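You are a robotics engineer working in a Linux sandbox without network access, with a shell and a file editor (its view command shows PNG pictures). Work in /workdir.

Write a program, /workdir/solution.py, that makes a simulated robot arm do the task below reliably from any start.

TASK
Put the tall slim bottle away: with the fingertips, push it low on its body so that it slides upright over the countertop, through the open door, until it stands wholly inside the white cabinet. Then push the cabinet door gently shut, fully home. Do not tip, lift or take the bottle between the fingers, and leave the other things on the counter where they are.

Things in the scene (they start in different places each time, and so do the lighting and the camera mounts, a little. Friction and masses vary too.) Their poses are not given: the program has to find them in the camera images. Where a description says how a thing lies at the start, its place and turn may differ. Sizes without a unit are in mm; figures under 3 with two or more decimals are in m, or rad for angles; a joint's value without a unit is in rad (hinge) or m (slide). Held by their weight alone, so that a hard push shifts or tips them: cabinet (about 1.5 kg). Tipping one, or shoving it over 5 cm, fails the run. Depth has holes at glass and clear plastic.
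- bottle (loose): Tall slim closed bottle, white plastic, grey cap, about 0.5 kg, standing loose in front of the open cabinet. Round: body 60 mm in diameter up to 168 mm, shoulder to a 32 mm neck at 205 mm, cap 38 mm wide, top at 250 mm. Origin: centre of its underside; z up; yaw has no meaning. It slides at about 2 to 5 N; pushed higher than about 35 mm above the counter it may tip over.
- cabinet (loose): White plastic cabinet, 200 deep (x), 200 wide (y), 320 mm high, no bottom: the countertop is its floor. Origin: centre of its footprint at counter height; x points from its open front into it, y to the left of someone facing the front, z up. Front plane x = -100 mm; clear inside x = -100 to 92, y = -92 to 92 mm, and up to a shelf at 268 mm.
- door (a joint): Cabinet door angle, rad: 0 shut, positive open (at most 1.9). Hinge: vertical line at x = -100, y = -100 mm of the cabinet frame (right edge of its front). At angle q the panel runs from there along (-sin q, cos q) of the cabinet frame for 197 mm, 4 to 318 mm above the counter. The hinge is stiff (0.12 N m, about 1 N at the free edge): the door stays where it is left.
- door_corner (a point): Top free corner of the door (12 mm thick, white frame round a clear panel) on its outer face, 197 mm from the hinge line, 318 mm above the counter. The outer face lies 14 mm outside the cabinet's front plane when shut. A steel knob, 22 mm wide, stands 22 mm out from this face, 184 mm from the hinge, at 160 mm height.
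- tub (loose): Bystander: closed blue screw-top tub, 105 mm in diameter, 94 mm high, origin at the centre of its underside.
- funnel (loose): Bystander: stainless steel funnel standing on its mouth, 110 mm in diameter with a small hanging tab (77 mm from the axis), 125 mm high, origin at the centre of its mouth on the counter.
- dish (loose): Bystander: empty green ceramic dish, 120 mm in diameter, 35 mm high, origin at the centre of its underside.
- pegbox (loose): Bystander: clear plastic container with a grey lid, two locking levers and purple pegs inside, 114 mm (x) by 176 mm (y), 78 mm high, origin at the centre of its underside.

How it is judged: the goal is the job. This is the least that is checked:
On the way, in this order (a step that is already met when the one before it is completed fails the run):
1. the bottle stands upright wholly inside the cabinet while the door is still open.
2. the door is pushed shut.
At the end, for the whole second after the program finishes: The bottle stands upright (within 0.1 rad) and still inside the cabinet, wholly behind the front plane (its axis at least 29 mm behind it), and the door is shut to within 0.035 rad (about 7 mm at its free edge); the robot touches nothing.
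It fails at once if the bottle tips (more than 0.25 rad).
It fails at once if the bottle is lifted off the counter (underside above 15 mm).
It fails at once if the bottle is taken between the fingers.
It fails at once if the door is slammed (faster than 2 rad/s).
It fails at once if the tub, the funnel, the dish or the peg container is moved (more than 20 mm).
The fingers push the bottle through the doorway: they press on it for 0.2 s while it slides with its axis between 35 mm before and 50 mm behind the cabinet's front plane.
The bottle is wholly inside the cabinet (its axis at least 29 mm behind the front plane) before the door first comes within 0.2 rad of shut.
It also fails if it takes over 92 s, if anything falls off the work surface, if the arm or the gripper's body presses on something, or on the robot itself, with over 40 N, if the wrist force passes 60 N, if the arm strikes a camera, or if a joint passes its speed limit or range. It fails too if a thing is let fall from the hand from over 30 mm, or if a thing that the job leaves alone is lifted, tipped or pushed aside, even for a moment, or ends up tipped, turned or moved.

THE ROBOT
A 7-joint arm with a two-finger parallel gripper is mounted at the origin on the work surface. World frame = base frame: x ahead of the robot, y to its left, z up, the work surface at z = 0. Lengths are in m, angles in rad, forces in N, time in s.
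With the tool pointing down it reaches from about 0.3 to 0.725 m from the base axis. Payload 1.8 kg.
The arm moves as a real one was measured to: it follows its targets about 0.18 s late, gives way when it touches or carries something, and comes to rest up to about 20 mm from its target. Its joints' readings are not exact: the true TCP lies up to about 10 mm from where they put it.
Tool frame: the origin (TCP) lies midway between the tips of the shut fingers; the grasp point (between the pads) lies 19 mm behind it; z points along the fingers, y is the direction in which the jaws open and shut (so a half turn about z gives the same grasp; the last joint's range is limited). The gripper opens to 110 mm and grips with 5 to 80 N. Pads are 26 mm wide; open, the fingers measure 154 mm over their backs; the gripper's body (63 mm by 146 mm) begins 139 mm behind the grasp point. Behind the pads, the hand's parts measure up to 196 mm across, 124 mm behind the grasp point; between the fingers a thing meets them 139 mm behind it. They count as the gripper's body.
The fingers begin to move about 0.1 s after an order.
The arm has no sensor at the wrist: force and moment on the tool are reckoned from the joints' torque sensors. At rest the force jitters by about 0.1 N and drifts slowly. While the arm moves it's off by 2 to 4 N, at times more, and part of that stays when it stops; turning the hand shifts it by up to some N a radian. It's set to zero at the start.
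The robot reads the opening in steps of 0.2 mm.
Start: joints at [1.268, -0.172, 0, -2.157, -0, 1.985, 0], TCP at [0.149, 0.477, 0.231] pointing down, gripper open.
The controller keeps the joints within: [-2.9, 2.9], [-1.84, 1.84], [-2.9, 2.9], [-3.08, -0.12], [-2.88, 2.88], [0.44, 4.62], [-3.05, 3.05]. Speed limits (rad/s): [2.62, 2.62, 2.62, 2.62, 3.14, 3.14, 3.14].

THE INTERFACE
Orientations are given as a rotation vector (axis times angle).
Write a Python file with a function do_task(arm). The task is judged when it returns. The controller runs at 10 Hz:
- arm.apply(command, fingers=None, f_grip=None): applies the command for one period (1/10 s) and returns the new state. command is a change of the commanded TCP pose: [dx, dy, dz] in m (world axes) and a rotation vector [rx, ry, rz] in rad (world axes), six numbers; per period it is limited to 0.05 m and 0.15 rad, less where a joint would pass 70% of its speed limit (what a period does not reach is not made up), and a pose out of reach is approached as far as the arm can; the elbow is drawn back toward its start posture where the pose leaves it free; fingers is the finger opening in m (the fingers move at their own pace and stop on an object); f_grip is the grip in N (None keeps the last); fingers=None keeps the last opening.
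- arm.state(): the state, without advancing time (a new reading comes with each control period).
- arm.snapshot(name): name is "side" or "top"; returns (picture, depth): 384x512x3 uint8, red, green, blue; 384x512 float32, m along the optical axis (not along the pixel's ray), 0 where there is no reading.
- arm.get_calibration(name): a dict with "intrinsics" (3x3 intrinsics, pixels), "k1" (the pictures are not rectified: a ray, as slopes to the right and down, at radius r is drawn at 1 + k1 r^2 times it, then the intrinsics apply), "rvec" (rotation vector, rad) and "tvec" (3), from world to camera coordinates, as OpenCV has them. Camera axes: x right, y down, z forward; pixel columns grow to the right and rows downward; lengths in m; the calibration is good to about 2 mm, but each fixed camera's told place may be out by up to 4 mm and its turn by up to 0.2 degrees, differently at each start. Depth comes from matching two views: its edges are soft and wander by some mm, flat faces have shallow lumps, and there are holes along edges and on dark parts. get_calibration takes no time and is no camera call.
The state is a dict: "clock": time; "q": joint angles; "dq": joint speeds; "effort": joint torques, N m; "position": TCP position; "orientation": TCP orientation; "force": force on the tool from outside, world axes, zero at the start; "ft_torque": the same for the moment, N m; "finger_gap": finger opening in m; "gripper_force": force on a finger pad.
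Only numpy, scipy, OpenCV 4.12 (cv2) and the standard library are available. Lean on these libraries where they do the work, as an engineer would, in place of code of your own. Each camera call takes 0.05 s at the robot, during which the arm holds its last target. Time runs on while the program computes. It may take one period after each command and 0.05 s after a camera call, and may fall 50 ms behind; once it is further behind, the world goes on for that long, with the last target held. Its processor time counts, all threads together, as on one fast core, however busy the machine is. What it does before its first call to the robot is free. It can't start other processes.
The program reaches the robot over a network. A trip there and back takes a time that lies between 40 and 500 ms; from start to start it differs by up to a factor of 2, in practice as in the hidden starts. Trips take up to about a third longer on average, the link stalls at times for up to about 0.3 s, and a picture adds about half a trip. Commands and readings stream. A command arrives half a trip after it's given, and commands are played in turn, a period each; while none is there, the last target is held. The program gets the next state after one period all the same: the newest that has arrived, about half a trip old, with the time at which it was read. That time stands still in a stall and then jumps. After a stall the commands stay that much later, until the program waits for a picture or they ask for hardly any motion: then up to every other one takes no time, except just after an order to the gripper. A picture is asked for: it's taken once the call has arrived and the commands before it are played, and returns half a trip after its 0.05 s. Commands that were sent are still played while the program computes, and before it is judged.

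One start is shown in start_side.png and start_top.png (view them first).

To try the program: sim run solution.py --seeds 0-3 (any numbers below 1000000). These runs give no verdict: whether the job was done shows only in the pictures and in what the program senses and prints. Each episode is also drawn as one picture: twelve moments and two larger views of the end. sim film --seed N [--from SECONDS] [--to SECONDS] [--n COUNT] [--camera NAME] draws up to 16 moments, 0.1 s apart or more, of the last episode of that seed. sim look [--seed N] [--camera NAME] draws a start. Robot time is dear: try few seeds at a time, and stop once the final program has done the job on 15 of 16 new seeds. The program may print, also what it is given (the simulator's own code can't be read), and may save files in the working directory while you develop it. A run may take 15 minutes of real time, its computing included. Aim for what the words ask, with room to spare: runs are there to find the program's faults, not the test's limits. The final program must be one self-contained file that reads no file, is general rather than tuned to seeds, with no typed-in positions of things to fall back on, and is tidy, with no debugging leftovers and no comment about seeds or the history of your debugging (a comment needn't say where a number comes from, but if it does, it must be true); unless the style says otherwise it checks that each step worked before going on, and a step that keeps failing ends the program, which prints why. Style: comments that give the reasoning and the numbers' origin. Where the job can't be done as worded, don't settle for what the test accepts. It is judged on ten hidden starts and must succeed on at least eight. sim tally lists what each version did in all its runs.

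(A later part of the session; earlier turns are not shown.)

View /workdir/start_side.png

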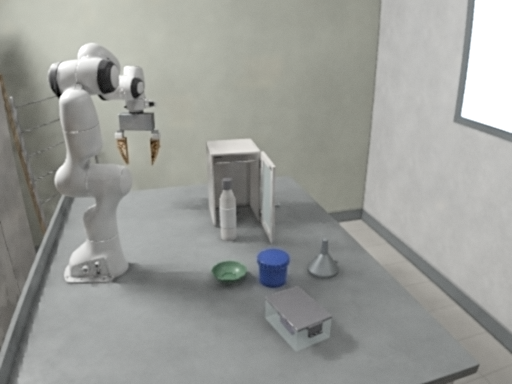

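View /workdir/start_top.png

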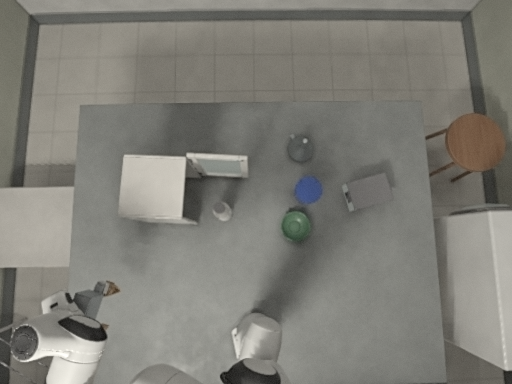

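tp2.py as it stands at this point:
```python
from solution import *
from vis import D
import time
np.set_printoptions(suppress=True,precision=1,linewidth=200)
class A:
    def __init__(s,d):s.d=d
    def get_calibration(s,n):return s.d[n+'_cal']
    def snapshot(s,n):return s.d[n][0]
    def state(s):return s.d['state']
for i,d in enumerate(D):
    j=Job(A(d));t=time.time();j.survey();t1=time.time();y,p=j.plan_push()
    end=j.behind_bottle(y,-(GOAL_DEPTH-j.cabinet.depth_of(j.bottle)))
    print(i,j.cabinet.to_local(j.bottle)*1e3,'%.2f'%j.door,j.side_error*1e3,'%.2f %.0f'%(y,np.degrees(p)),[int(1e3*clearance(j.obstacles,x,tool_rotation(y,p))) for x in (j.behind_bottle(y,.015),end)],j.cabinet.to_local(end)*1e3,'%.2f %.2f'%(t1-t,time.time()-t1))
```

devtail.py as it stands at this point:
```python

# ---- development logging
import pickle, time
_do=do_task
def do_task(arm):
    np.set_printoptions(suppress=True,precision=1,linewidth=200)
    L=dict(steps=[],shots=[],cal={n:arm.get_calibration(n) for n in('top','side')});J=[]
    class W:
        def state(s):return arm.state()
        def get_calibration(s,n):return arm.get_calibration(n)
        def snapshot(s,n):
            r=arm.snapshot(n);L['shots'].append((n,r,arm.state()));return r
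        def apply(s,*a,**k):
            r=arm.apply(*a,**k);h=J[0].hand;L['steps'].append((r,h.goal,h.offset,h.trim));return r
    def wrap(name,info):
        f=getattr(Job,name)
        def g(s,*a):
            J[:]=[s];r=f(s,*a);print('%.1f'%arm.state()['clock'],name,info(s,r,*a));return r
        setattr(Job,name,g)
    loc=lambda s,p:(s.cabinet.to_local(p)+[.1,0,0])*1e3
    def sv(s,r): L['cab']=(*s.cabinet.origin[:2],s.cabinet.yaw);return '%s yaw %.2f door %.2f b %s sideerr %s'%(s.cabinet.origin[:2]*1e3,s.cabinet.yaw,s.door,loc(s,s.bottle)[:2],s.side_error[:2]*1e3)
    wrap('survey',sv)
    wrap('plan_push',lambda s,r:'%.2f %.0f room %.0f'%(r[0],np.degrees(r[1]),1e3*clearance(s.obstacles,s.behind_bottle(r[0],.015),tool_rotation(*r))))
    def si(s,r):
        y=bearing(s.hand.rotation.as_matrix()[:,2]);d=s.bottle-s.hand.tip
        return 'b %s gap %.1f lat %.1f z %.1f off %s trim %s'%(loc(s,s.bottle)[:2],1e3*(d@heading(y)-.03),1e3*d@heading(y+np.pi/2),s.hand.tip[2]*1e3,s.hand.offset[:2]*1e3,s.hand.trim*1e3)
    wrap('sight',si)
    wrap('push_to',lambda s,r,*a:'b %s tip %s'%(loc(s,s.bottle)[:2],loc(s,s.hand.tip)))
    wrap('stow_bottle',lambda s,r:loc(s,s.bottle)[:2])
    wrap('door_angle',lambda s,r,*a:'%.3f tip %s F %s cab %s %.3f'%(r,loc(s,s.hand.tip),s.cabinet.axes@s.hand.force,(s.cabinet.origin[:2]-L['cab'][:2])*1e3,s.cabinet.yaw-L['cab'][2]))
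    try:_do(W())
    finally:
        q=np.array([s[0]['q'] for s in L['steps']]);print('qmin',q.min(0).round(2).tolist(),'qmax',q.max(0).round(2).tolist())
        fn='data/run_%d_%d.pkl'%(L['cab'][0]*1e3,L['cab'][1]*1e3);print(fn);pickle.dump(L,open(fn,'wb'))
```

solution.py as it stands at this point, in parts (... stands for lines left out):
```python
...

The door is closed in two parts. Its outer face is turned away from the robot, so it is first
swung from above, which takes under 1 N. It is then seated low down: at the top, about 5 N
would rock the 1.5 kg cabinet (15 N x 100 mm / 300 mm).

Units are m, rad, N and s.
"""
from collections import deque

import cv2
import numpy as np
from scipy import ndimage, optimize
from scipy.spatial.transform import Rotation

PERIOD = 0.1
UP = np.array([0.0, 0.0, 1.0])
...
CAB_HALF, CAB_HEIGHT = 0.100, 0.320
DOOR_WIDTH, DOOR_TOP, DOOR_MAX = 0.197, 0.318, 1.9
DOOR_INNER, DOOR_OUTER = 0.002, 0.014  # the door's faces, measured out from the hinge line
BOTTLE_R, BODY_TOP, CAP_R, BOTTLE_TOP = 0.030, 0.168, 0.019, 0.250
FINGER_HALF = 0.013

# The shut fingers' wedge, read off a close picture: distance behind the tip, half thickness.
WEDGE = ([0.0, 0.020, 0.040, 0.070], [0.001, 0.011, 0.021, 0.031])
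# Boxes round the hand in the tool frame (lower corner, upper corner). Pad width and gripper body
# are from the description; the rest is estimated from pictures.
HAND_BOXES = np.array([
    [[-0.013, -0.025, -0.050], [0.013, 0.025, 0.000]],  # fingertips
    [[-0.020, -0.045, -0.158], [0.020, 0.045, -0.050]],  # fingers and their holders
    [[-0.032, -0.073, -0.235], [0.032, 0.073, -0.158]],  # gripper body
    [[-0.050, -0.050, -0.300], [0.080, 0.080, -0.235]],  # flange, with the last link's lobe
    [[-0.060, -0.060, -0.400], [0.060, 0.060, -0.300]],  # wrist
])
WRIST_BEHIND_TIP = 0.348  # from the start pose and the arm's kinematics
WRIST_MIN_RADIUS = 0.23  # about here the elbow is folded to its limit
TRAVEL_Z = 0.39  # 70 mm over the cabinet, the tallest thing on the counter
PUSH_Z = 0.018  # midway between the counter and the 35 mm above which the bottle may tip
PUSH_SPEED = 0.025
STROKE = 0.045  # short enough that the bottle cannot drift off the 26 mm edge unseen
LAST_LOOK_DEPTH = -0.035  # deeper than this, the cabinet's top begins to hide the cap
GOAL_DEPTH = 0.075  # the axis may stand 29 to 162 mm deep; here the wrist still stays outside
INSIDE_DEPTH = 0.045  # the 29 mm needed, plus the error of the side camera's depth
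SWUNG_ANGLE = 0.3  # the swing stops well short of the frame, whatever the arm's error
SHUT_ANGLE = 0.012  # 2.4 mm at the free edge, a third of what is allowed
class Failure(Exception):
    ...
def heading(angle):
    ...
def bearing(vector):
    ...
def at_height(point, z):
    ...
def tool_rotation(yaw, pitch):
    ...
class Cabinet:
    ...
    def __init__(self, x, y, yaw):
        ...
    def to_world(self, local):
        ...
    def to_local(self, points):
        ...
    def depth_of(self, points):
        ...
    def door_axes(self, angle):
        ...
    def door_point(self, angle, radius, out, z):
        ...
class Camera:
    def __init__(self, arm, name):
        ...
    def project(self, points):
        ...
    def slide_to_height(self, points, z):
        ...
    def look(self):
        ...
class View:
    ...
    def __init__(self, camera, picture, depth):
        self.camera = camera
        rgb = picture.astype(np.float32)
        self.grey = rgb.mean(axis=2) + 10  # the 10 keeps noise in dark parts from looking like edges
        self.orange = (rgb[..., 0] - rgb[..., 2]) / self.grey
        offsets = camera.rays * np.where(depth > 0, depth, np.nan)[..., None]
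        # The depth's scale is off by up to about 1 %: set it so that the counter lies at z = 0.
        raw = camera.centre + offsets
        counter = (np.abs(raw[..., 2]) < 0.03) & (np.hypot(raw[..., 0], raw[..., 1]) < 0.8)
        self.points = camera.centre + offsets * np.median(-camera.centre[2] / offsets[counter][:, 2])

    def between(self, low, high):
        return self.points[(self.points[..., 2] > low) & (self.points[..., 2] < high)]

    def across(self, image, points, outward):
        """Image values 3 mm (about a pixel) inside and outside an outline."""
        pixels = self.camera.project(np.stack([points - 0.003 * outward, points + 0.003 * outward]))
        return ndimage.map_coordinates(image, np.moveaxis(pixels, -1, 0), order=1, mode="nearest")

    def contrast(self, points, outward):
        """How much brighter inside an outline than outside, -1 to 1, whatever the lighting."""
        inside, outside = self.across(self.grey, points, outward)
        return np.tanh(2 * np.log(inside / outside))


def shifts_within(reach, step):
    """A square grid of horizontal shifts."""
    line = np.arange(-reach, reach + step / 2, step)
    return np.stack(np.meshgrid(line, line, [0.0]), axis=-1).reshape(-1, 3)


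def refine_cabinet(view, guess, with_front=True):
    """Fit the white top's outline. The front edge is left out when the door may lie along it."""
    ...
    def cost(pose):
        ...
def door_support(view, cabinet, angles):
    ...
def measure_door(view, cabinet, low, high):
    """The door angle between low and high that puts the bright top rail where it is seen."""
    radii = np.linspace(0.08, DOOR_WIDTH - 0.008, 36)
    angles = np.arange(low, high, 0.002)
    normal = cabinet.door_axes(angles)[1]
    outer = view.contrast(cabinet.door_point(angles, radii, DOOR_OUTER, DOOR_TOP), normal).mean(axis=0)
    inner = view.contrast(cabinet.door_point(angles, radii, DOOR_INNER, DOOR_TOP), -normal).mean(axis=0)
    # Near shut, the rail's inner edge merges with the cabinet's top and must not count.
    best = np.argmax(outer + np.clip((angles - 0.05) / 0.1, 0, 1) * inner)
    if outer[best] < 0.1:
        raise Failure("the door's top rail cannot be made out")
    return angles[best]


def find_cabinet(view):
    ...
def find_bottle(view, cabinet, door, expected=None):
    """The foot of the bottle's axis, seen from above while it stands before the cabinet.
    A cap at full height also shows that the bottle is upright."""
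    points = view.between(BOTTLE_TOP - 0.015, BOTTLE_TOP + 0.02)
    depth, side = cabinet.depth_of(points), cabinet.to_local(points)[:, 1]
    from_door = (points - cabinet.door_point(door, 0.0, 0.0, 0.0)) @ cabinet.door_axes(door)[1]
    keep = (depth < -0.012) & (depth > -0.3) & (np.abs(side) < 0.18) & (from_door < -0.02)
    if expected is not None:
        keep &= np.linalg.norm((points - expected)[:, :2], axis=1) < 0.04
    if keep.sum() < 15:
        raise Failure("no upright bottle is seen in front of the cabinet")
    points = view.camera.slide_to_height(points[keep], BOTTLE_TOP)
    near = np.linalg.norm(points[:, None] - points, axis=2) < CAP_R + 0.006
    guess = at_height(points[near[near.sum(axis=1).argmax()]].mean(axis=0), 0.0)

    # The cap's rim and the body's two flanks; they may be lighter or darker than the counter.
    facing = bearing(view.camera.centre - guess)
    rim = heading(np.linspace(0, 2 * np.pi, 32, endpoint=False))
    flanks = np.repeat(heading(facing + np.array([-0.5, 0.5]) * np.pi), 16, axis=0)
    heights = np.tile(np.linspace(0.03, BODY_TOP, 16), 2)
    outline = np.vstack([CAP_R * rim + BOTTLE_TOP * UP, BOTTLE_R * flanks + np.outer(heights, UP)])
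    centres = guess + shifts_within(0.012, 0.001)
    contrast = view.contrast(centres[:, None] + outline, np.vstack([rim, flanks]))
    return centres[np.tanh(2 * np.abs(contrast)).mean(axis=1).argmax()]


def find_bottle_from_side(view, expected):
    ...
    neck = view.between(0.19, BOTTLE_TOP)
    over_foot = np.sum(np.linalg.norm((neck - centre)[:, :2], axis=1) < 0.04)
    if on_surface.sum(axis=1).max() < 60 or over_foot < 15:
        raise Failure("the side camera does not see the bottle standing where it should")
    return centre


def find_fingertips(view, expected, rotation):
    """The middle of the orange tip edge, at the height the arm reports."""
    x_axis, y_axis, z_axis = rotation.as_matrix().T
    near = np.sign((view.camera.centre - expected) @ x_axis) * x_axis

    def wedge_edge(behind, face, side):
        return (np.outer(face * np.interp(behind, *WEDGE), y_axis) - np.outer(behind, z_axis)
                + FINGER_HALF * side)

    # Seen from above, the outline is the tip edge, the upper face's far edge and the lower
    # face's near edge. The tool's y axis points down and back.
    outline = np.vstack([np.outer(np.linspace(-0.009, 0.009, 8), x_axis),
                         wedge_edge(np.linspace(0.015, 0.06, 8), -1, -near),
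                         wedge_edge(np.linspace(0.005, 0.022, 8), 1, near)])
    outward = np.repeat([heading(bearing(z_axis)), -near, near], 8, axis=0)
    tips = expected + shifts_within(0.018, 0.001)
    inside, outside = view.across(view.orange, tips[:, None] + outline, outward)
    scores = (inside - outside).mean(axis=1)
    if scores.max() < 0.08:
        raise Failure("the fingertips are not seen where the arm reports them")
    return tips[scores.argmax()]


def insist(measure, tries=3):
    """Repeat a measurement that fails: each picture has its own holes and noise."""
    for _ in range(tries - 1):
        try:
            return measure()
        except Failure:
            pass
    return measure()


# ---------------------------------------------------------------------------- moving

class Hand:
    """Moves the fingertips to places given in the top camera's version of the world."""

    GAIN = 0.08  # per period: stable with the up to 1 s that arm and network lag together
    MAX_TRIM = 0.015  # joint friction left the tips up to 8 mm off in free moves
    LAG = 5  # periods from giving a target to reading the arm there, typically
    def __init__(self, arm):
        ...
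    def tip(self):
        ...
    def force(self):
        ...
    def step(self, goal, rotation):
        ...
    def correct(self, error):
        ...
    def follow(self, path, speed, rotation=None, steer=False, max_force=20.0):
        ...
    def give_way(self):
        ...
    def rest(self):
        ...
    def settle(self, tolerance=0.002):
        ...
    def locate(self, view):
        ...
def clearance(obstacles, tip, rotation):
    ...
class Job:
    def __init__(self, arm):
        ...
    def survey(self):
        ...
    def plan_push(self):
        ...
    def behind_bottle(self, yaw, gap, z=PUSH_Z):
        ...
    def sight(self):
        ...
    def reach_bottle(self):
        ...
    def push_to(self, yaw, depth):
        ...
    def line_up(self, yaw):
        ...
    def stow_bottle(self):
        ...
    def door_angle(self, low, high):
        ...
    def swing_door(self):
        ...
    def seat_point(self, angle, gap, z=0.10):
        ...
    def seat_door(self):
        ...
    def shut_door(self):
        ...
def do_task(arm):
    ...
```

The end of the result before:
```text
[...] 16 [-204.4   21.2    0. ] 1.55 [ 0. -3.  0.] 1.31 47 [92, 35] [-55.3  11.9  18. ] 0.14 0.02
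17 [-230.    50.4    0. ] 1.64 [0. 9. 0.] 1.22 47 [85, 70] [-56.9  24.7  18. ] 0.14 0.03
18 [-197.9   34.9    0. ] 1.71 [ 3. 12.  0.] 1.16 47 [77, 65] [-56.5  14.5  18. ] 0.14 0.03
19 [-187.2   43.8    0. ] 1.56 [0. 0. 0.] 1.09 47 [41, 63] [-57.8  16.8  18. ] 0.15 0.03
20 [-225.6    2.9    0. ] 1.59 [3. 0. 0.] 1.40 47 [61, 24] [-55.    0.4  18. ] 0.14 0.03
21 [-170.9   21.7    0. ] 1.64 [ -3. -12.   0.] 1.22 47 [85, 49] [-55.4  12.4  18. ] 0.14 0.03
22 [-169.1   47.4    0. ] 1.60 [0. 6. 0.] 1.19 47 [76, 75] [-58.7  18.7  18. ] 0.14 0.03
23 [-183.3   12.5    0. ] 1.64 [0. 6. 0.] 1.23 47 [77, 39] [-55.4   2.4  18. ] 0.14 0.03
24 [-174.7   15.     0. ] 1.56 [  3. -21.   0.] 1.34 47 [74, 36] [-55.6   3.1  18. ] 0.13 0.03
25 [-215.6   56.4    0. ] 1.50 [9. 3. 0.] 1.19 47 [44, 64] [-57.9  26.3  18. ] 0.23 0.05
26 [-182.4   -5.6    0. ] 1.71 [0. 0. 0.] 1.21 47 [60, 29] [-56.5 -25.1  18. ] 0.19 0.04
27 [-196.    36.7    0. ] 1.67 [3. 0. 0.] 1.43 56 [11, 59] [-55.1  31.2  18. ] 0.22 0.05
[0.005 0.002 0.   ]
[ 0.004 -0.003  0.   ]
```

```bash
cd /workdir; cat solution.py devtail.py > dev.py; sim run dev.py --seeds 0-1
```

```text
seed 0: ran (58.18 s, 0.4 s of it while the program computed)
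  peaks (forces smoothed over 0.04 s; joint_speed as a share of its limit): {'wrist_N': 4.08, 'joint_speed': 0.33}
  printed:
    0.7 survey [489.6 371.9] yaw 1.38 door 1.53 b [-84.6  27.9] sideerr [ 0. -3.]
    0.7 plan_push 1.27 47 room 70
    9.0 sight b [-84.4  27.4] gap 41.7 lat 1.8 z 95.8 off [ 5. -5.] trim [0. 0. 0.]
    13.4 sight b [-83.7  27.6] gap 18.3 lat 3.2 z 16.3 off [ 7. -8.] trim [6.8 3.1 3. ]
    17.1 push_to b [-39.8  22.6] tip [-69.7  24.6  18.7]
    17.4 sight b [-32.7  21.4] gap 2.1 lat 0.4 z 18.7 off [ 8. -3.] trim [ 7.6  2.9 -0.8]
    22.8 push_to b [73.1  9.5] tip [43.3 13.2 17.2]
    The bottle stands upright, its axis 78 mm inside the cabinet.
    27.4 stow_bottle [77.8 16.5]
    38.5 door_angle 0.234 tip [-108.2    3.2  270.2] F [-4.4 -3.1  0.2] cab [0.2 1.5] -0.000
    43.5 door_angle 0.032 tip [-21.8  34.6  98.5] F [-4.4 -3.3  0.1] cab [0.2 1.5] -0.001
    45.4 door_angle 0.012 tip [-18.9  34.6  98.3] F [-6.  -2.  -0.1] cab [0.2 1.4] 0.001
    47.1 door_angle 0.014 tip [-19.2  34.3  98.3] F [-7.8 -1.9 -0.6] cab [0.8 2.7] -0.001
    48.7 door_angle 0.012 tip [-19.   34.4  98.3] F [-7.5 -3.5  0.5] cab [1.8 4.9] -0.002
    50.3 door_angle 0.014 tip [-19.2  34.7  98.3] F [-7.  -3.8 -0.3] cab [2.8 7.5] -0.001
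    52.0 door_angle 0.012 tip [-18.7  34.6  98.4] F [-5.6 -2.9 -0.3] cab [3.5 9.3] -0.003
    53.6 door_angle 0.012 tip [-18.7  34.6  98.4] F [-6.2 -3.9  0.9] cab [ 4.3 11.6] -0.004
    56.7 door_angle 0.012 tip [-68.7  20.5 113.6] F [-4.3 -3.5 -1.9] cab [ 5.1 13.7] -0.008
    The door is shut: 0.012 rad.
    qmin [0.15, -0.84, -0.68, -2.84, -0.0, 1.61, -0.95] qmax [1.27, 0.19, 0.07, -1.79, 1.72, 2.61, 1.06]
    data/run_489_371.pkl
seed 1: ran (64.08 s, 0.12 s of it while the program computed)
  peaks (forces smoothed over 0.04 s; joint_speed as a share of its limit): {'wrist_N': 3.9, 'joint_speed': 0.39}
  printed:
    0.5 survey [581.1 334.1] yaw 1.53 door 1.57 b [-103.3   46.1] sideerr [ 12. -12.]
    0.5 plan_push 1.33 47 room 34
    8.1 sight b [-103.    47.2] gap 31.8 lat -8.9 z 95.7 off [-2.  4.] trim [0. 0. 0.]
    11.5 sight b [-103.2   47.1] gap 10.3 lat -0.7 z 19.3 off [-4.  8.] trim [ 9.5 -1.9  0.4]
    14.8 push_to b [-63.9  39.2] tip [-93.1  46.1  17.9]
    15.2 sight b [-63.1  40.2] gap 4.4 lat 9.5 z 17.8 off [4. 2.] trim [ 7.2 -1.2 -0.2]
    15.9 plan_push 1.31 47 room 62
    19.6 sight b [-63.2  41.6] gap 15.3 lat -4.9 z 17.0 off [-3.  3.] trim [ 1.1 -1.4  6.5]
    22.4 push_to b [-43.7  37.3] tip [-72.   48.2  22.3]
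    22.7 sight b [-39.7  33. ] gap 4.9 lat -0.6 z 22.4 off [4. 1.] trim [ 3.6 -2.5  5.7]
    28.3 push_to b [65.6 10. ] tip [36.2 16.  17.6]
    The bottle stands upright, its axis 72 mm inside the cabinet.
    32.8 stow_bottle [71.7  7.2]
    43.9 door_angle 0.294 tip [-117.7    1.7  269.4] F [ 1.2  3.8 -2.8] cab [-0.   1.7] -0.000
    49.1 door_angle 0.072 tip [-29.9  31.   99.4] F [-0.3  2.5 -2.6] cab [0.  1.6] -0.001
    51.2 door_angle 0.016 tip [-22.8  31.6  99.4] F [-3.3  3.5  1.4] cab [-0.1  1.7] -0.000
    52.9 door_angle 0.018 tip [-22.6  31.5  99.4] F [-4.4  3.1 -0.7] cab [0.2 3. ] -0.002
    54.5 door_angle 0.018 tip [-22.6  31.7  99.5] F [-4.9  4.7 -1.2] cab [0.7 6.4] -0.004
    56.0 door_angle 0.018 tip [-22.7  31.6  99.5] F [-2.2  3.2 -2.4] cab [1.1 9.7] -0.007
    57.6 door_angle 0.016 tip [-22.4  31.6  99.5] F [-1.9  4.4 -2.6] cab [ 1.4 12.6] -0.010
    59.4 door_angle 0.016 tip [-22.3  31.6  99.6] F [-3.6  2.7 -3. ] cab [ 1.7 15.4] -0.012
    62.7 door_angle 0.016 tip [-75.7  23.  119.6] F [ 0.4  2.3 -2.4] cab [ 2.2 18.2] -0.019
    The door is shut: 0.016 rad.
    qmin [-0.23, -0.62, -0.75, -2.39, -0.0, 1.61, -0.84] qmax [1.27, 0.47, 0.21, -1.02, 1.31, 2.54, 0.68]
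    data/run_581_334.pkl
seed 0 drawn, picture: /workdir/pics/film_31_0.png
seed 1 drawn, picture: /workdir/pics/film_31_1.png
2 run
```

```bash
cd /workdir; cat > v3.py <<'E'
from solution import *
import pickle,sys
rows=[]
for fn in sys.argv[1:]:
    L=pickle.load(open(fn,'rb'))
    class A:
        def get_calibration(s,n):return L['cal'][n]
    c=Camera(A(),'top');r=[]
    for n,im,s in L['shots'][2:]:
        if n!='top':break
        p=s['position'];R=Rotation.from_rotvec(s['orientation']);v=View(c,*im);t=find_fingertips(v,p,R)
        u=c.project(p);k=8;M=np.array([[k,0,200-k*u[1]],[0,k,160-k*u[0]]])
        a=cv2.warpAffine(im[0],M,(380,320),flags=cv2.INTER_CUBIC);b=cv2.warpAffine(np.clip(v.orange*200+60,0,255).astype(np.uint8),M,(380,320),flags=cv2.INTER_NEAREST);b=np.dstack([b]*3)
        x,y,z=R.as_matrix().T
        P=[t+e*.013*x+f*np.interp(s_,*WEDGE)*y-s_*z for e in(-1,1) for f in(-1,) for s_ in (0,.02,.04,.07)]
        for o in(a,b):
            for q in c.project(np.array(P)): cv2.circle(o,tuple(np.round(M@[q[1],q[0],1]).astype(int)),2,(255,0,0),-1)
            cv2.circle(o,(200,160),2,(0,255,0),-1)
        r.append(np.vstack([a,b]))
    r=(r+[r[0]*0]*5)[:5];rows.append(np.hstack(r))
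cv2.imwrite('pics/z.png',np.vstack(rows)[...,::-1])
E
python3 v3.py data/run_489_371.pkl data/run_581_334.pkl
cat > v4.py <<'E'
from solution import *
import pickle,sys
rows=[]
for fn in sys.argv[1:]:
    L=pickle.load(open(fn,'rb'))
    class A:
        def get_calibration(s,n):return L['cal'][n]
    c=Camera(A(),'top');r=[];cab=Cabinet(*L['cab'])
    T=[x for x in L['shots'] if x[0]=='top'];k0=[i for i,x in enumerate(L['shots']) if x[0]=='side'][-1]
    for n,im,s in [L['shots'][0],L['shots'][k0+2],L['shots'][k0+3],L['shots'][-1]]:
        v=View(c,*im);cab=refine_cabinet(v,cab if len(r)<3 else Cabinet(*(cab.origin[:2]+.012*cab.axes[0,:2]),cab.yaw),len(r)==0)
        g=np.mgrid[-.12:.12:.0005,-.16:.12:.0006];P=cab.to_world(np.stack([g[1],g[0],0*g[0]+.319],-1));px=c.project(P).astype(np.float32)
        a=cv2.remap(im[0],px[...,1].copy(),px[...,0].copy(),cv2.INTER_CUBIC)
        for x in(-.114,-.1,.1): a[::12,int(round((x+.16)/.0006))]=(255,0,0)
        for y in(-.1,.1): a[int(round((y+.12)/.0005)),::12]=(255,0,0)
        r.append(a)
    rows.append(np.hstack(r))
cv2.imwrite('pics/z2.png',np.vstack(rows)[...,::-1])
E
python3 v4.py data/run_489_371.pkl data/run_581_334.pkl
```

View /workdir/pics/z.png

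View /workdir/pics/z2.png

View /workdir/pics/film_31_1.png

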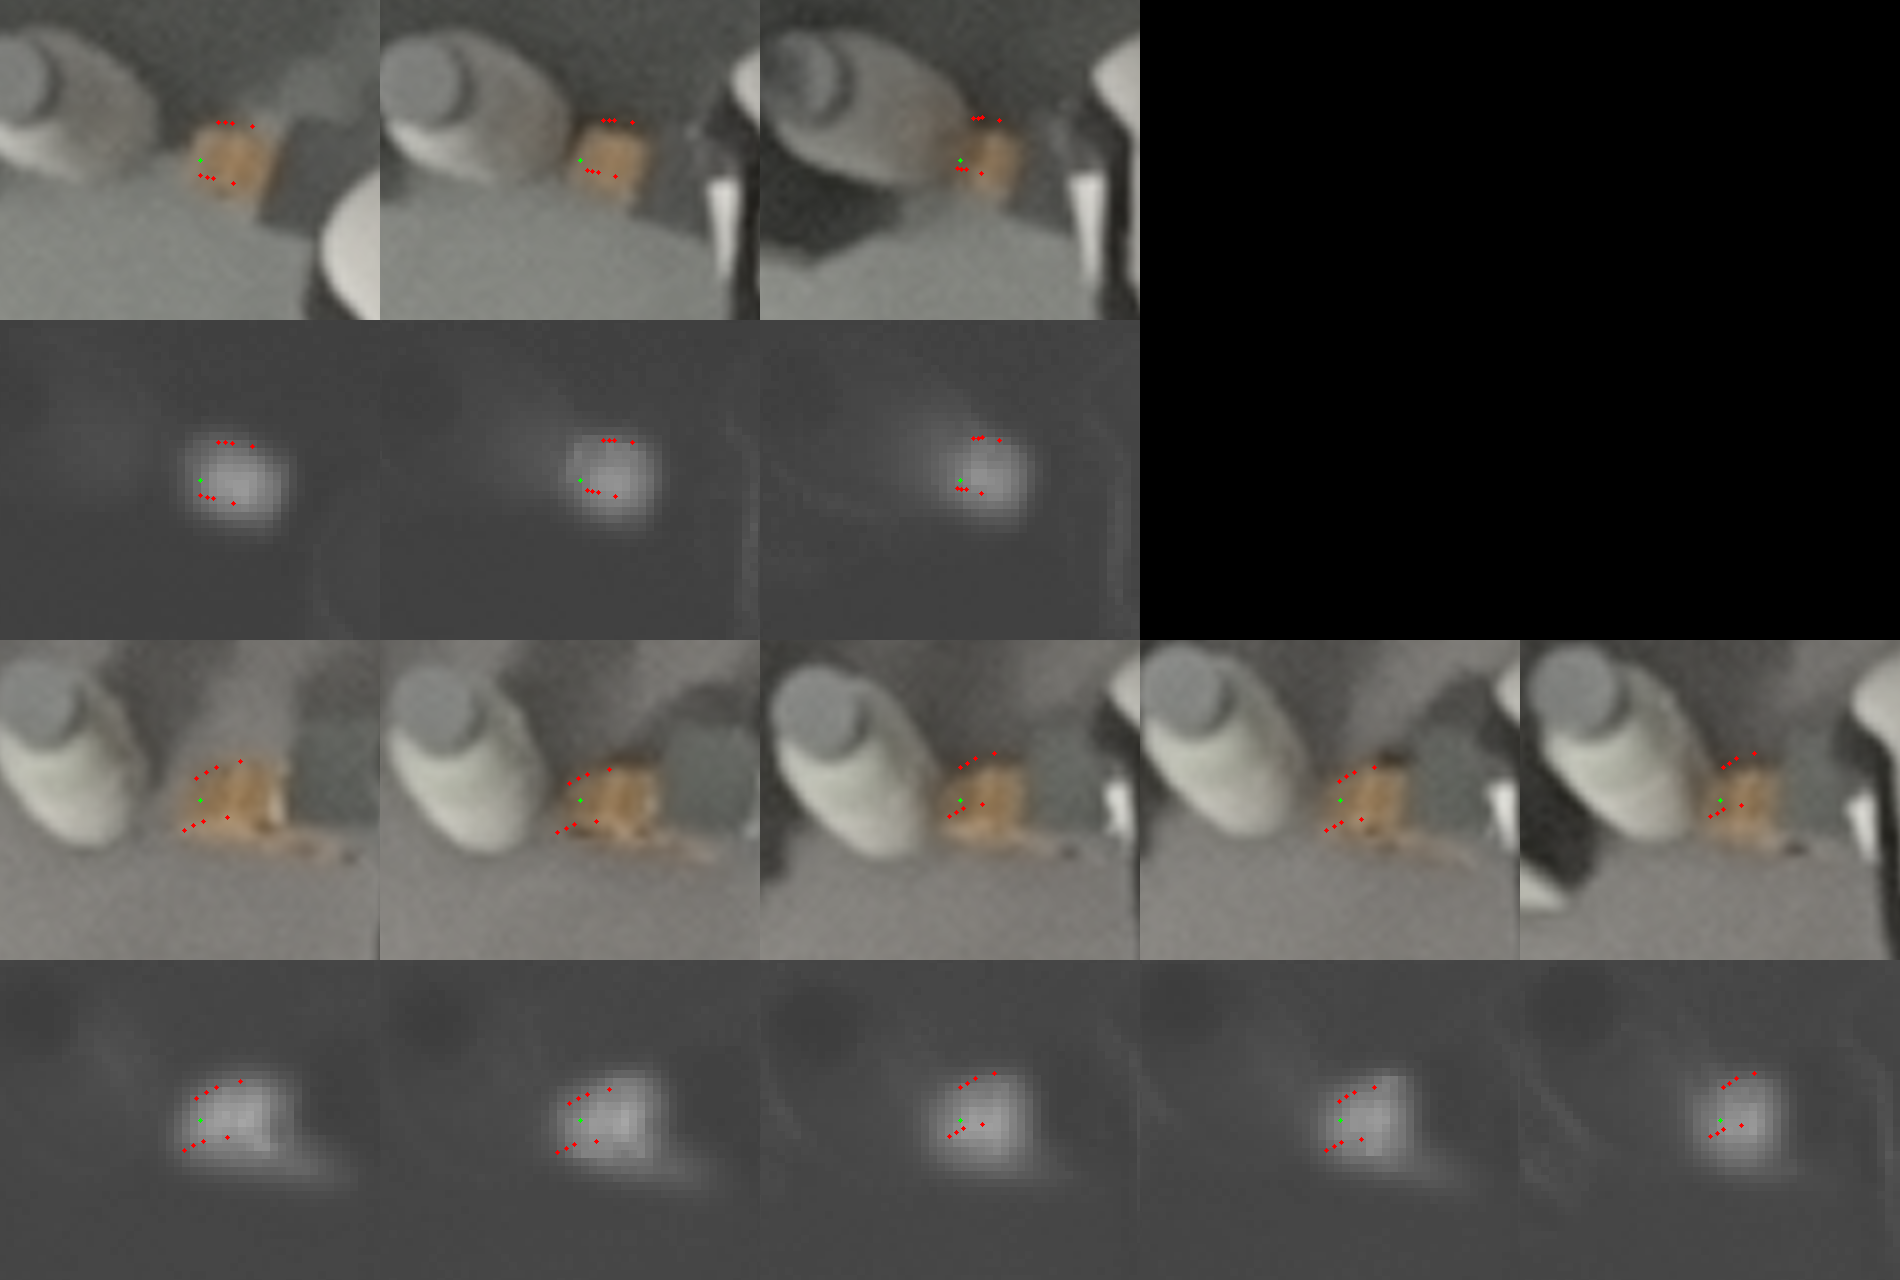

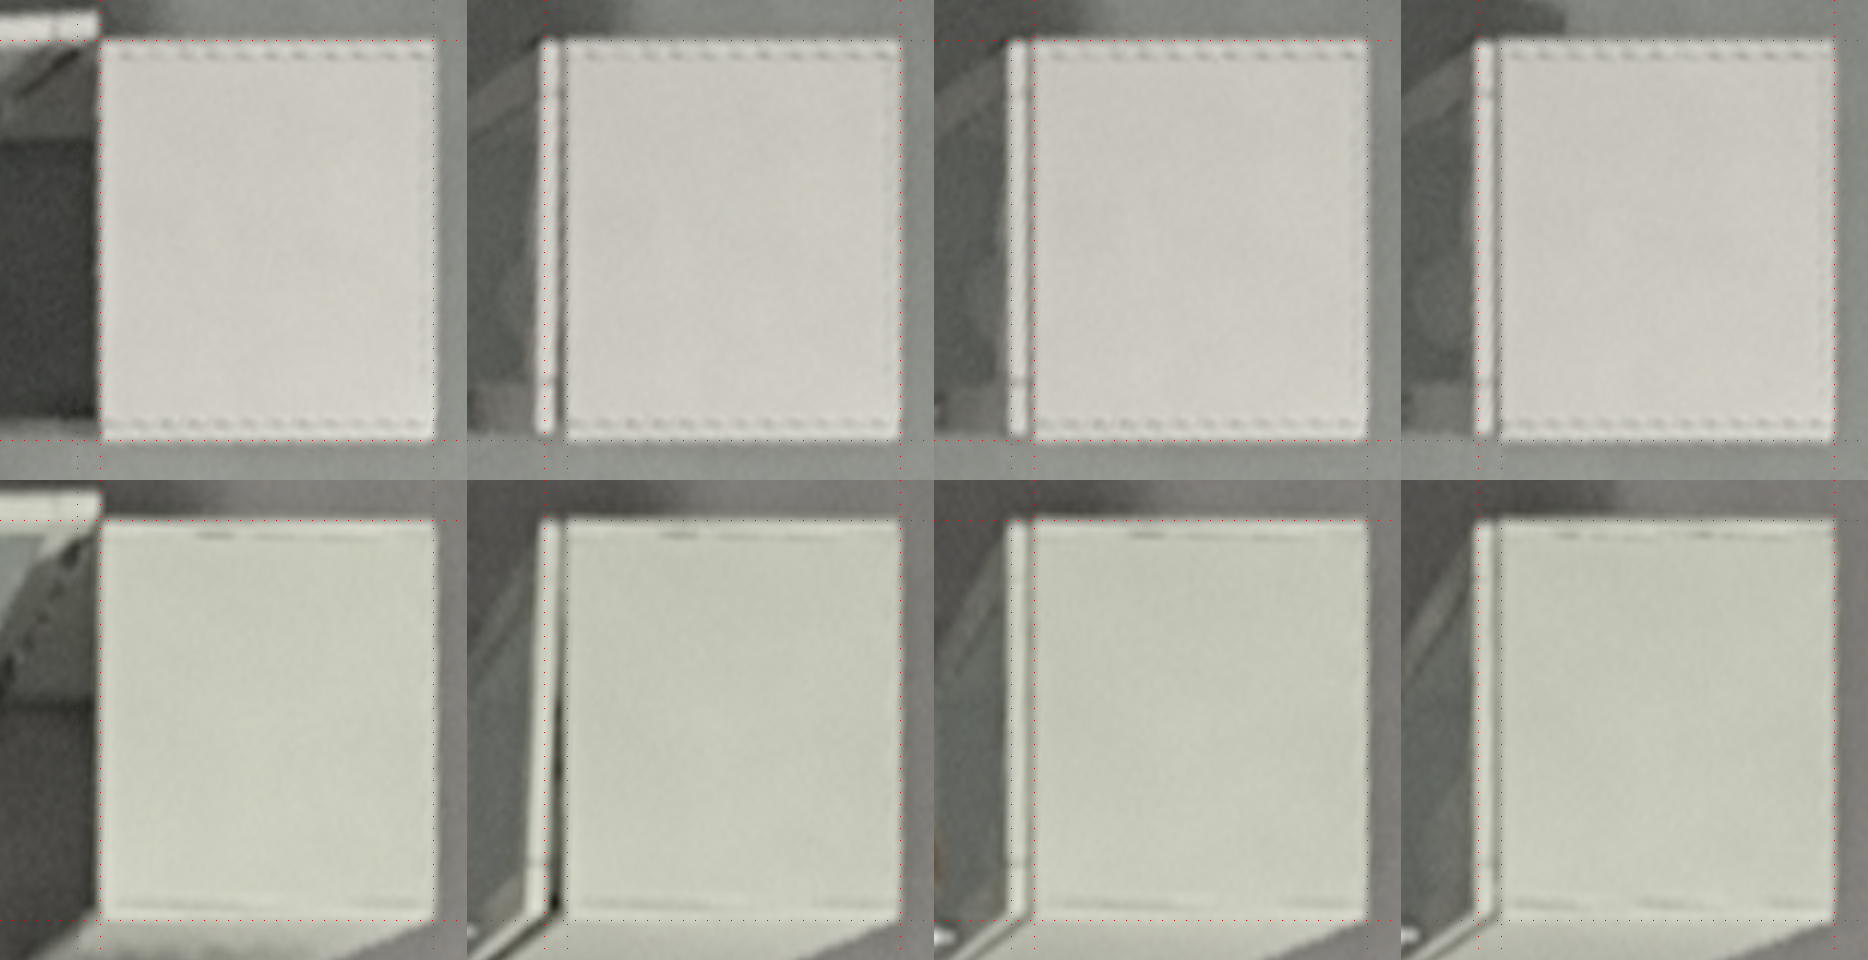

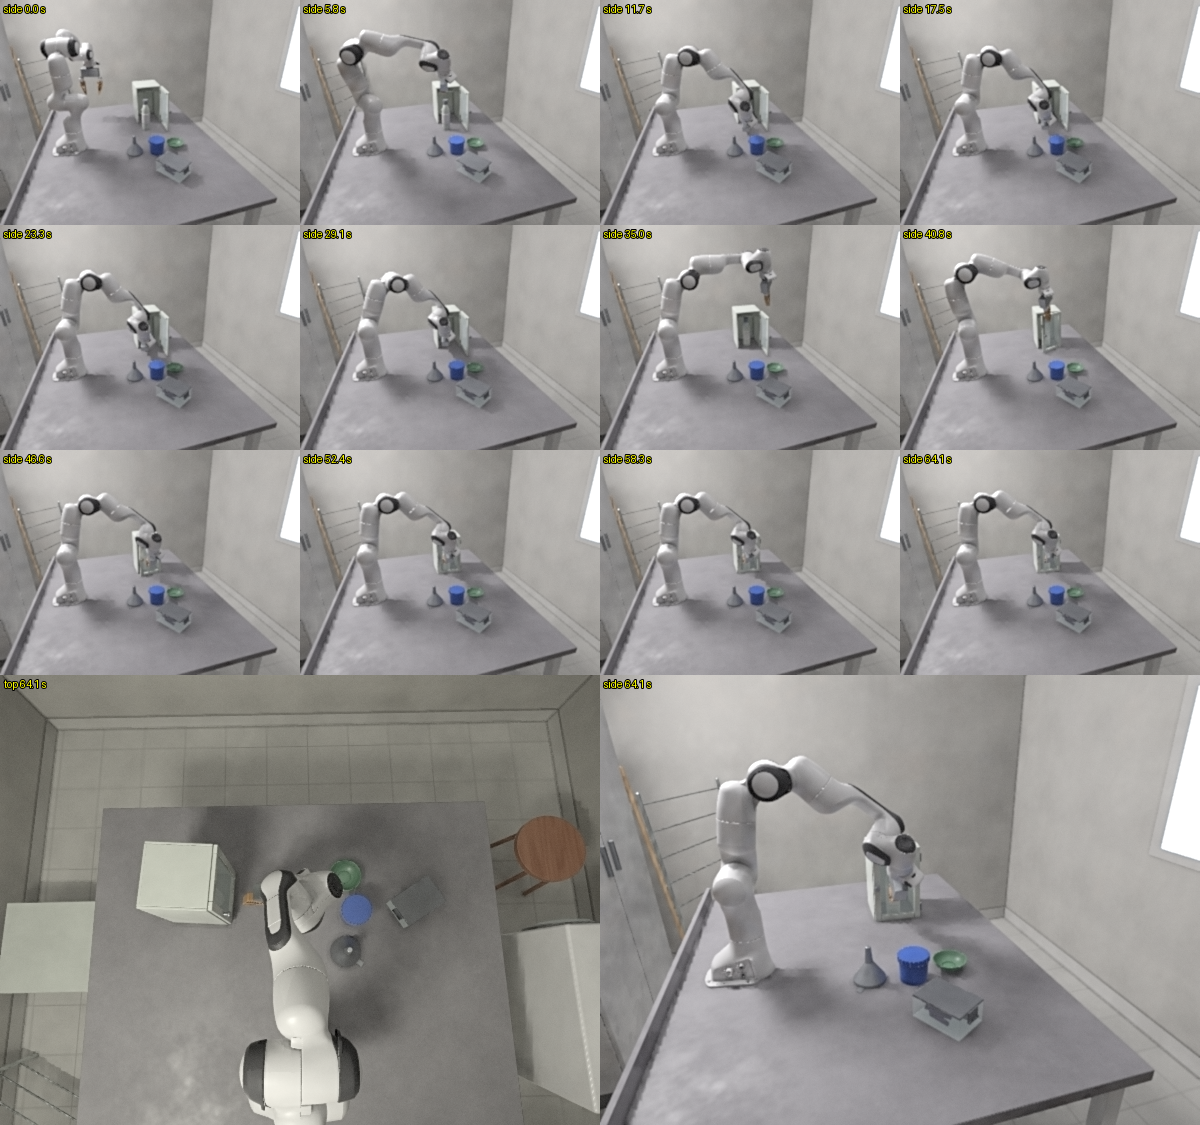

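```bash
cd /workdir; python3 - <<'E'
import re
s=open('solution.py').read()
a=s.index('def find_fingertips');b=s.index('def insist')
s=s[:a]+'''def find_fingertips(view, expected, rotation):
    """The middle of the tip edge, at the height the arm reports. The camera blurs colour over
    several pixels, so the orange patch is matched as a whole against a drawing of the fingers."""
    camera, axes = view.camera, rotation.as_matrix()
    half, zoom = 24, 4  # a window of 49 pixels round the tip, in quarter pixels
    size = (2 * half + 1) * zoom
    corner = np.round(camera.project(expected)).astype(int) - half

    def draw(canvas, corners, value):
        pixels = (camera.project(expected + np.array(corners) @ axes.T) - corner + 0.5) * zoom - 0.5
        cv2.fillConvexPoly(canvas, cv2.convexHull(np.round(pixels[:, ::-1]).astype(np.int32)), value)

    # The tool's y axis points down and back. The ribbed sides are half as orange as the upper
    # face, and the gripper's body hides the fingers' roots.
    drawing = np.zeros((size, size), np.float32)
    sides = (-FINGER_HALF, FINGER_HALF)
    draw(drawing, [[x, y, -behind] for x in sides for behind, w in zip(*WEDGE) for y in (-w, w)], 0.5)
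    draw(drawing, [[x, -w, -behind] for x in sides for behind, w in zip(*WEDGE)], 1.0)
    draw(drawing, list(product(*HAND_BOXES[2].T)), 0.0)
    drawing = cv2.GaussianBlur(drawing, (0, 0), 1.5 * zoom)

    window = view.orange[corner[0]:corner[0] + 2 * half + 1, corner[1]:corner[1] + 2 * half + 1]
    window = cv2.resize(window, (size, size), interpolation=cv2.INTER_CUBIC)
    reach = 6 * zoom  # 6 pixels are over 20 mm, more than arm and camera errors together
    match = cv2.matchTemplate(window, drawing[reach:-reach, reach:-reach], cv2.TM_CCOEFF_NORMED)
    if match.max() < 0.6:
        raise Failure("the fingertips are not seen where the arm reports them")
    shift = (np.array(np.unravel_index(match.argmax(), match.shape)) - reach) / zoom
    # Pixels to metres, at the visible patch some 50 mm up the fingers.
    patch = expected - 0.05 * axes[:, 2]
    per_metre = (camera.project(patch + 0.01 * np.eye(3)[:2]) - camera.project(patch)).T / 0.01
    return expected + np.r_[np.linalg.solve(per_metre, shift), 0.0]


'''+s[b:]
s=s.replace("WEDGE = ([0.0, 0.020, 0.040, 0.070], [0.001, 0.011, 0.021, 0.031])","WEDGE = ([0.0, 0.020, 0.040, 0.070, 0.120], [0.001, 0.011, 0.021, 0.031, 0.041])")
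s=s.replace("from collections import deque\n","from collections import deque\nfrom itertools import product\n")
s=s.replace("self.orange = (rgb[..., 0] - rgb[..., 2]) / self.grey","self.orange = rgb[..., 0] - rgb[..., 2]")
a=s.index('    def across');b=s.index('def shifts_within')
s=s[:a]+'''    def contrast(self, points, outward):
        """Brightness 3 mm (about a pixel) inside an outline less that outside it, as a share of
        the picture's usual brightness, so that the lighting does not matter."""
        pixels = self.camera.project(np.stack([points - 0.003 * outward, points + 0.003 * outward]))
        inside, outside = ndimage.map_coordinates(self.grey, np.moveaxis(pixels, -1, 0), order=1, mode="nearest")
        return inside - outside


'''+s[b:]
s=s.replace("self.grey = rgb.mean(axis=2) + 10  # the 10 keeps noise in dark parts from looking like edges","self.grey = rgb.mean(axis=2) / rgb.mean()")
s=s.replace("np.tanh(2 * np.abs(contrast))","np.tanh(4 * np.abs(contrast))").replace("outer[best] < 0.1:","outer[best] < 0.05:")
open('solution.py','w').write(s)
E
cat > t5.py <<'E'
from solution import *
import pickle,sys,glob
np.set_printoptions(suppress=True,precision=1,linewidth=200)
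for fn in sys.argv[1:] or sorted(glob.glob('data/run_*')):
    L=pickle.load(open(fn,'rb'));print(fn)
    class A:
        def get_calibration(s,n):return L['cal'][n]
    c=Camera(A(),'top');v=View(c,*L['shots'][0][1]);cab,q=find_cabinet(v);b=None
    c3=refine_cabinet(v,cab,False);print(' door %.3f'%q,'3side',cab.to_local(c3.origin)*1e3)
    k0=[i for i,x in enumerate(L['shots']) if x[0]=='side'][-1]
    for n,im,s in L['shots'][2:]:
        if n!='top':break
        p=s['position'];R=Rotation.from_rotvec(s['orientation']);v=View(c,*im);t=find_fingertips(v,p,R);b=find_bottle(v,cab,q,b)
        y=bearing(R.as_matrix()[:,2]);d=b-t
        print(' off',(t-p)[:2]*1e3,'b',cab.to_local(b)[:2]*1e3,'gap %.1f lat %.1f'%(1e3*(d@heading(y)-.03),1e3*d@heading(y+np.pi/2)))
    o=[]
    for n,im,s in L['shots'][k0+1:]:
        v=View(c,*im);cab=refine_cabinet(v,cab,False);a=measure_door(v,cab,-.03,.6)
        rr=np.linspace(.01,.188,50);best=[]
        for out in np.arange(.011,.017,.0002):
            an=np.arange(a-.03,a+.03,.001);sc=v.contrast(cab.door_point(an,rr,out,DOOR_TOP),cab.door_axes(an)[1]).mean(0);best.append((sc.max(),an[sc.argmax()],out))
        o.append('%.3f(%.3f %.1f)'%(a,max(best)[1],max(best)[2]*1e3))
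    print(' ',*o)
E
python3 t5.py; python3 v3.py data/run_489_371.pkl data/run_581_334.pkl;python3 tp2.py | cut -c1-60
```

View /workdir/pics/z.png

```text
data/run_489_371.pkl
 door 1.528 3side [1.6 0.1 0. ]
 off [ 2.7 -0.9] b [-184.1   28.5] gap 38.2 lat -0.1
 off [ 1.9 -1.9] b [-184.5   28.4] gap 12.7 lat -3.2
0 [-202.6   23.7    0. ] 1.52 [ 0. -6.  0.] 1.35 47 [90, 38]
1 [-185.1    6.     0. ] 1.63 [0. 0. 0.] 1.27 47 [62, 31] [-
2 [-202.8   45.9    0. ] 1.57 [ 6. -9.  0.] 1.33 47 [32, 63]
3 [-184.4   28.2    0. ] 1.53 [0. 0. 0.] 1.27 47 [70, 44] [-
4 [-210.2   50.1    0. ] 1.62 [0. 9. 0.] 1.14 47 [35, 71] [-
5 [-204.7   19.5    0. ] 1.51 [0. 6. 0.] 1.25 47 [77, 31] [-
6 [-198.    42.4    0. ] 1.71 [12.  9.  0.] 1.20 47 [65, 73]
7 [-173.6   -4.2    0. ] 1.56 [-3.  9.  0.] 1.24 47 [62, 17]
8 [-174.    49.1    0. ] 1.66 [-12.   6.   0.] 1.23 47 [145,
9 [-221.1   39.3    0. ] 1.61 [ 0. 12.  0.] 1.17 47 [119, 58
10 [-176.7    2.2    0. ] 1.53 [ 6. 12.  0.] 1.21 47 [61, 19
11 [-208.1   23.8    0. ] 1.69 [ 0. -3.  0.] 1.41 47 [56, 52
12 [-216.3   37.9    0. ] 1.58 [-3.  3.  0.] 1.18 47 [30, 54
13 [-172.4   32.9    0. ] 1.51 [-6.  6.  0.] 1.20 47 [87, 50
14 [-196.9   43.     0. ] 1.64 [ 0. -6.  0.] 1.32 47 [124, 6
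15 [-222.5   42.6    0. ] 1.63 [3. 0. 0.] 1.13 47 [52, 63] [
16 [-204.3   21.2    0. ] 1.55 [ 0. -3.  0.] 1.31 47 [92, 35
17 [-229.9   50.5    0. ] 1.63 [0. 9. 0.] 1.22 47 [85, 70] [
18 [-198.   34.    0.] 1.71 [ 3. 12.  0.] 1.16 47 [77, 65] [
19 [-187.1   43.8    0. ] 1.57 [0. 0. 0.] 1.09 47 [41, 64] [
20 [-226.8    3.9    0. ] 1.59 [3. 0. 0.] 1.40 47 [62, 24] [
21 [-170.5   21.7    0. ] 1.64 [ -3. -12.   0.] 1.22 47 [85,
22 [-168.7   48.7    0. ] 1.60 [0. 6. 0.] 1.18 47 [76, 77] [
23 [-182.8   12.7    0. ] 1.64 [0. 6. 0.] 1.23 47 [77, 39] [
24 [-174.4   15.3    0. ] 1.56 [  3. -21.   0.] 1.34 47 [74,
25 [-215.6   56.6    0. ] 1.49 [9. 3. 0.] 1.19 47 [44, 64] [
26 [-182.    -5.3    0. ] 1.70 [0. 0. 0.] 1.21 47 [60, 29] [
27 [-196.1   37.6    0. ] 1.67 [3. 0. 0.] 1.42 56 [10, 60] [
Traceback (most recent call last):
  File "/workdir/t5.py", line 13, in <module>
    p=s['position'];R=Rotation.from_rotvec(s['orientation']);v=View(c,*im);t=find_fingertips(v,p,R);b=find_bottle(v,cab,q,b)
                                                                                                      ~~~~~~~~~~~^^^^^^^^^^^
  File "/workdir/solution.py", line 249, in find_bottle
    raise Failure("no upright bottle is seen in front of the cabinet")
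solution.Failure: no upright bottle is seen in front of the cabinet
```

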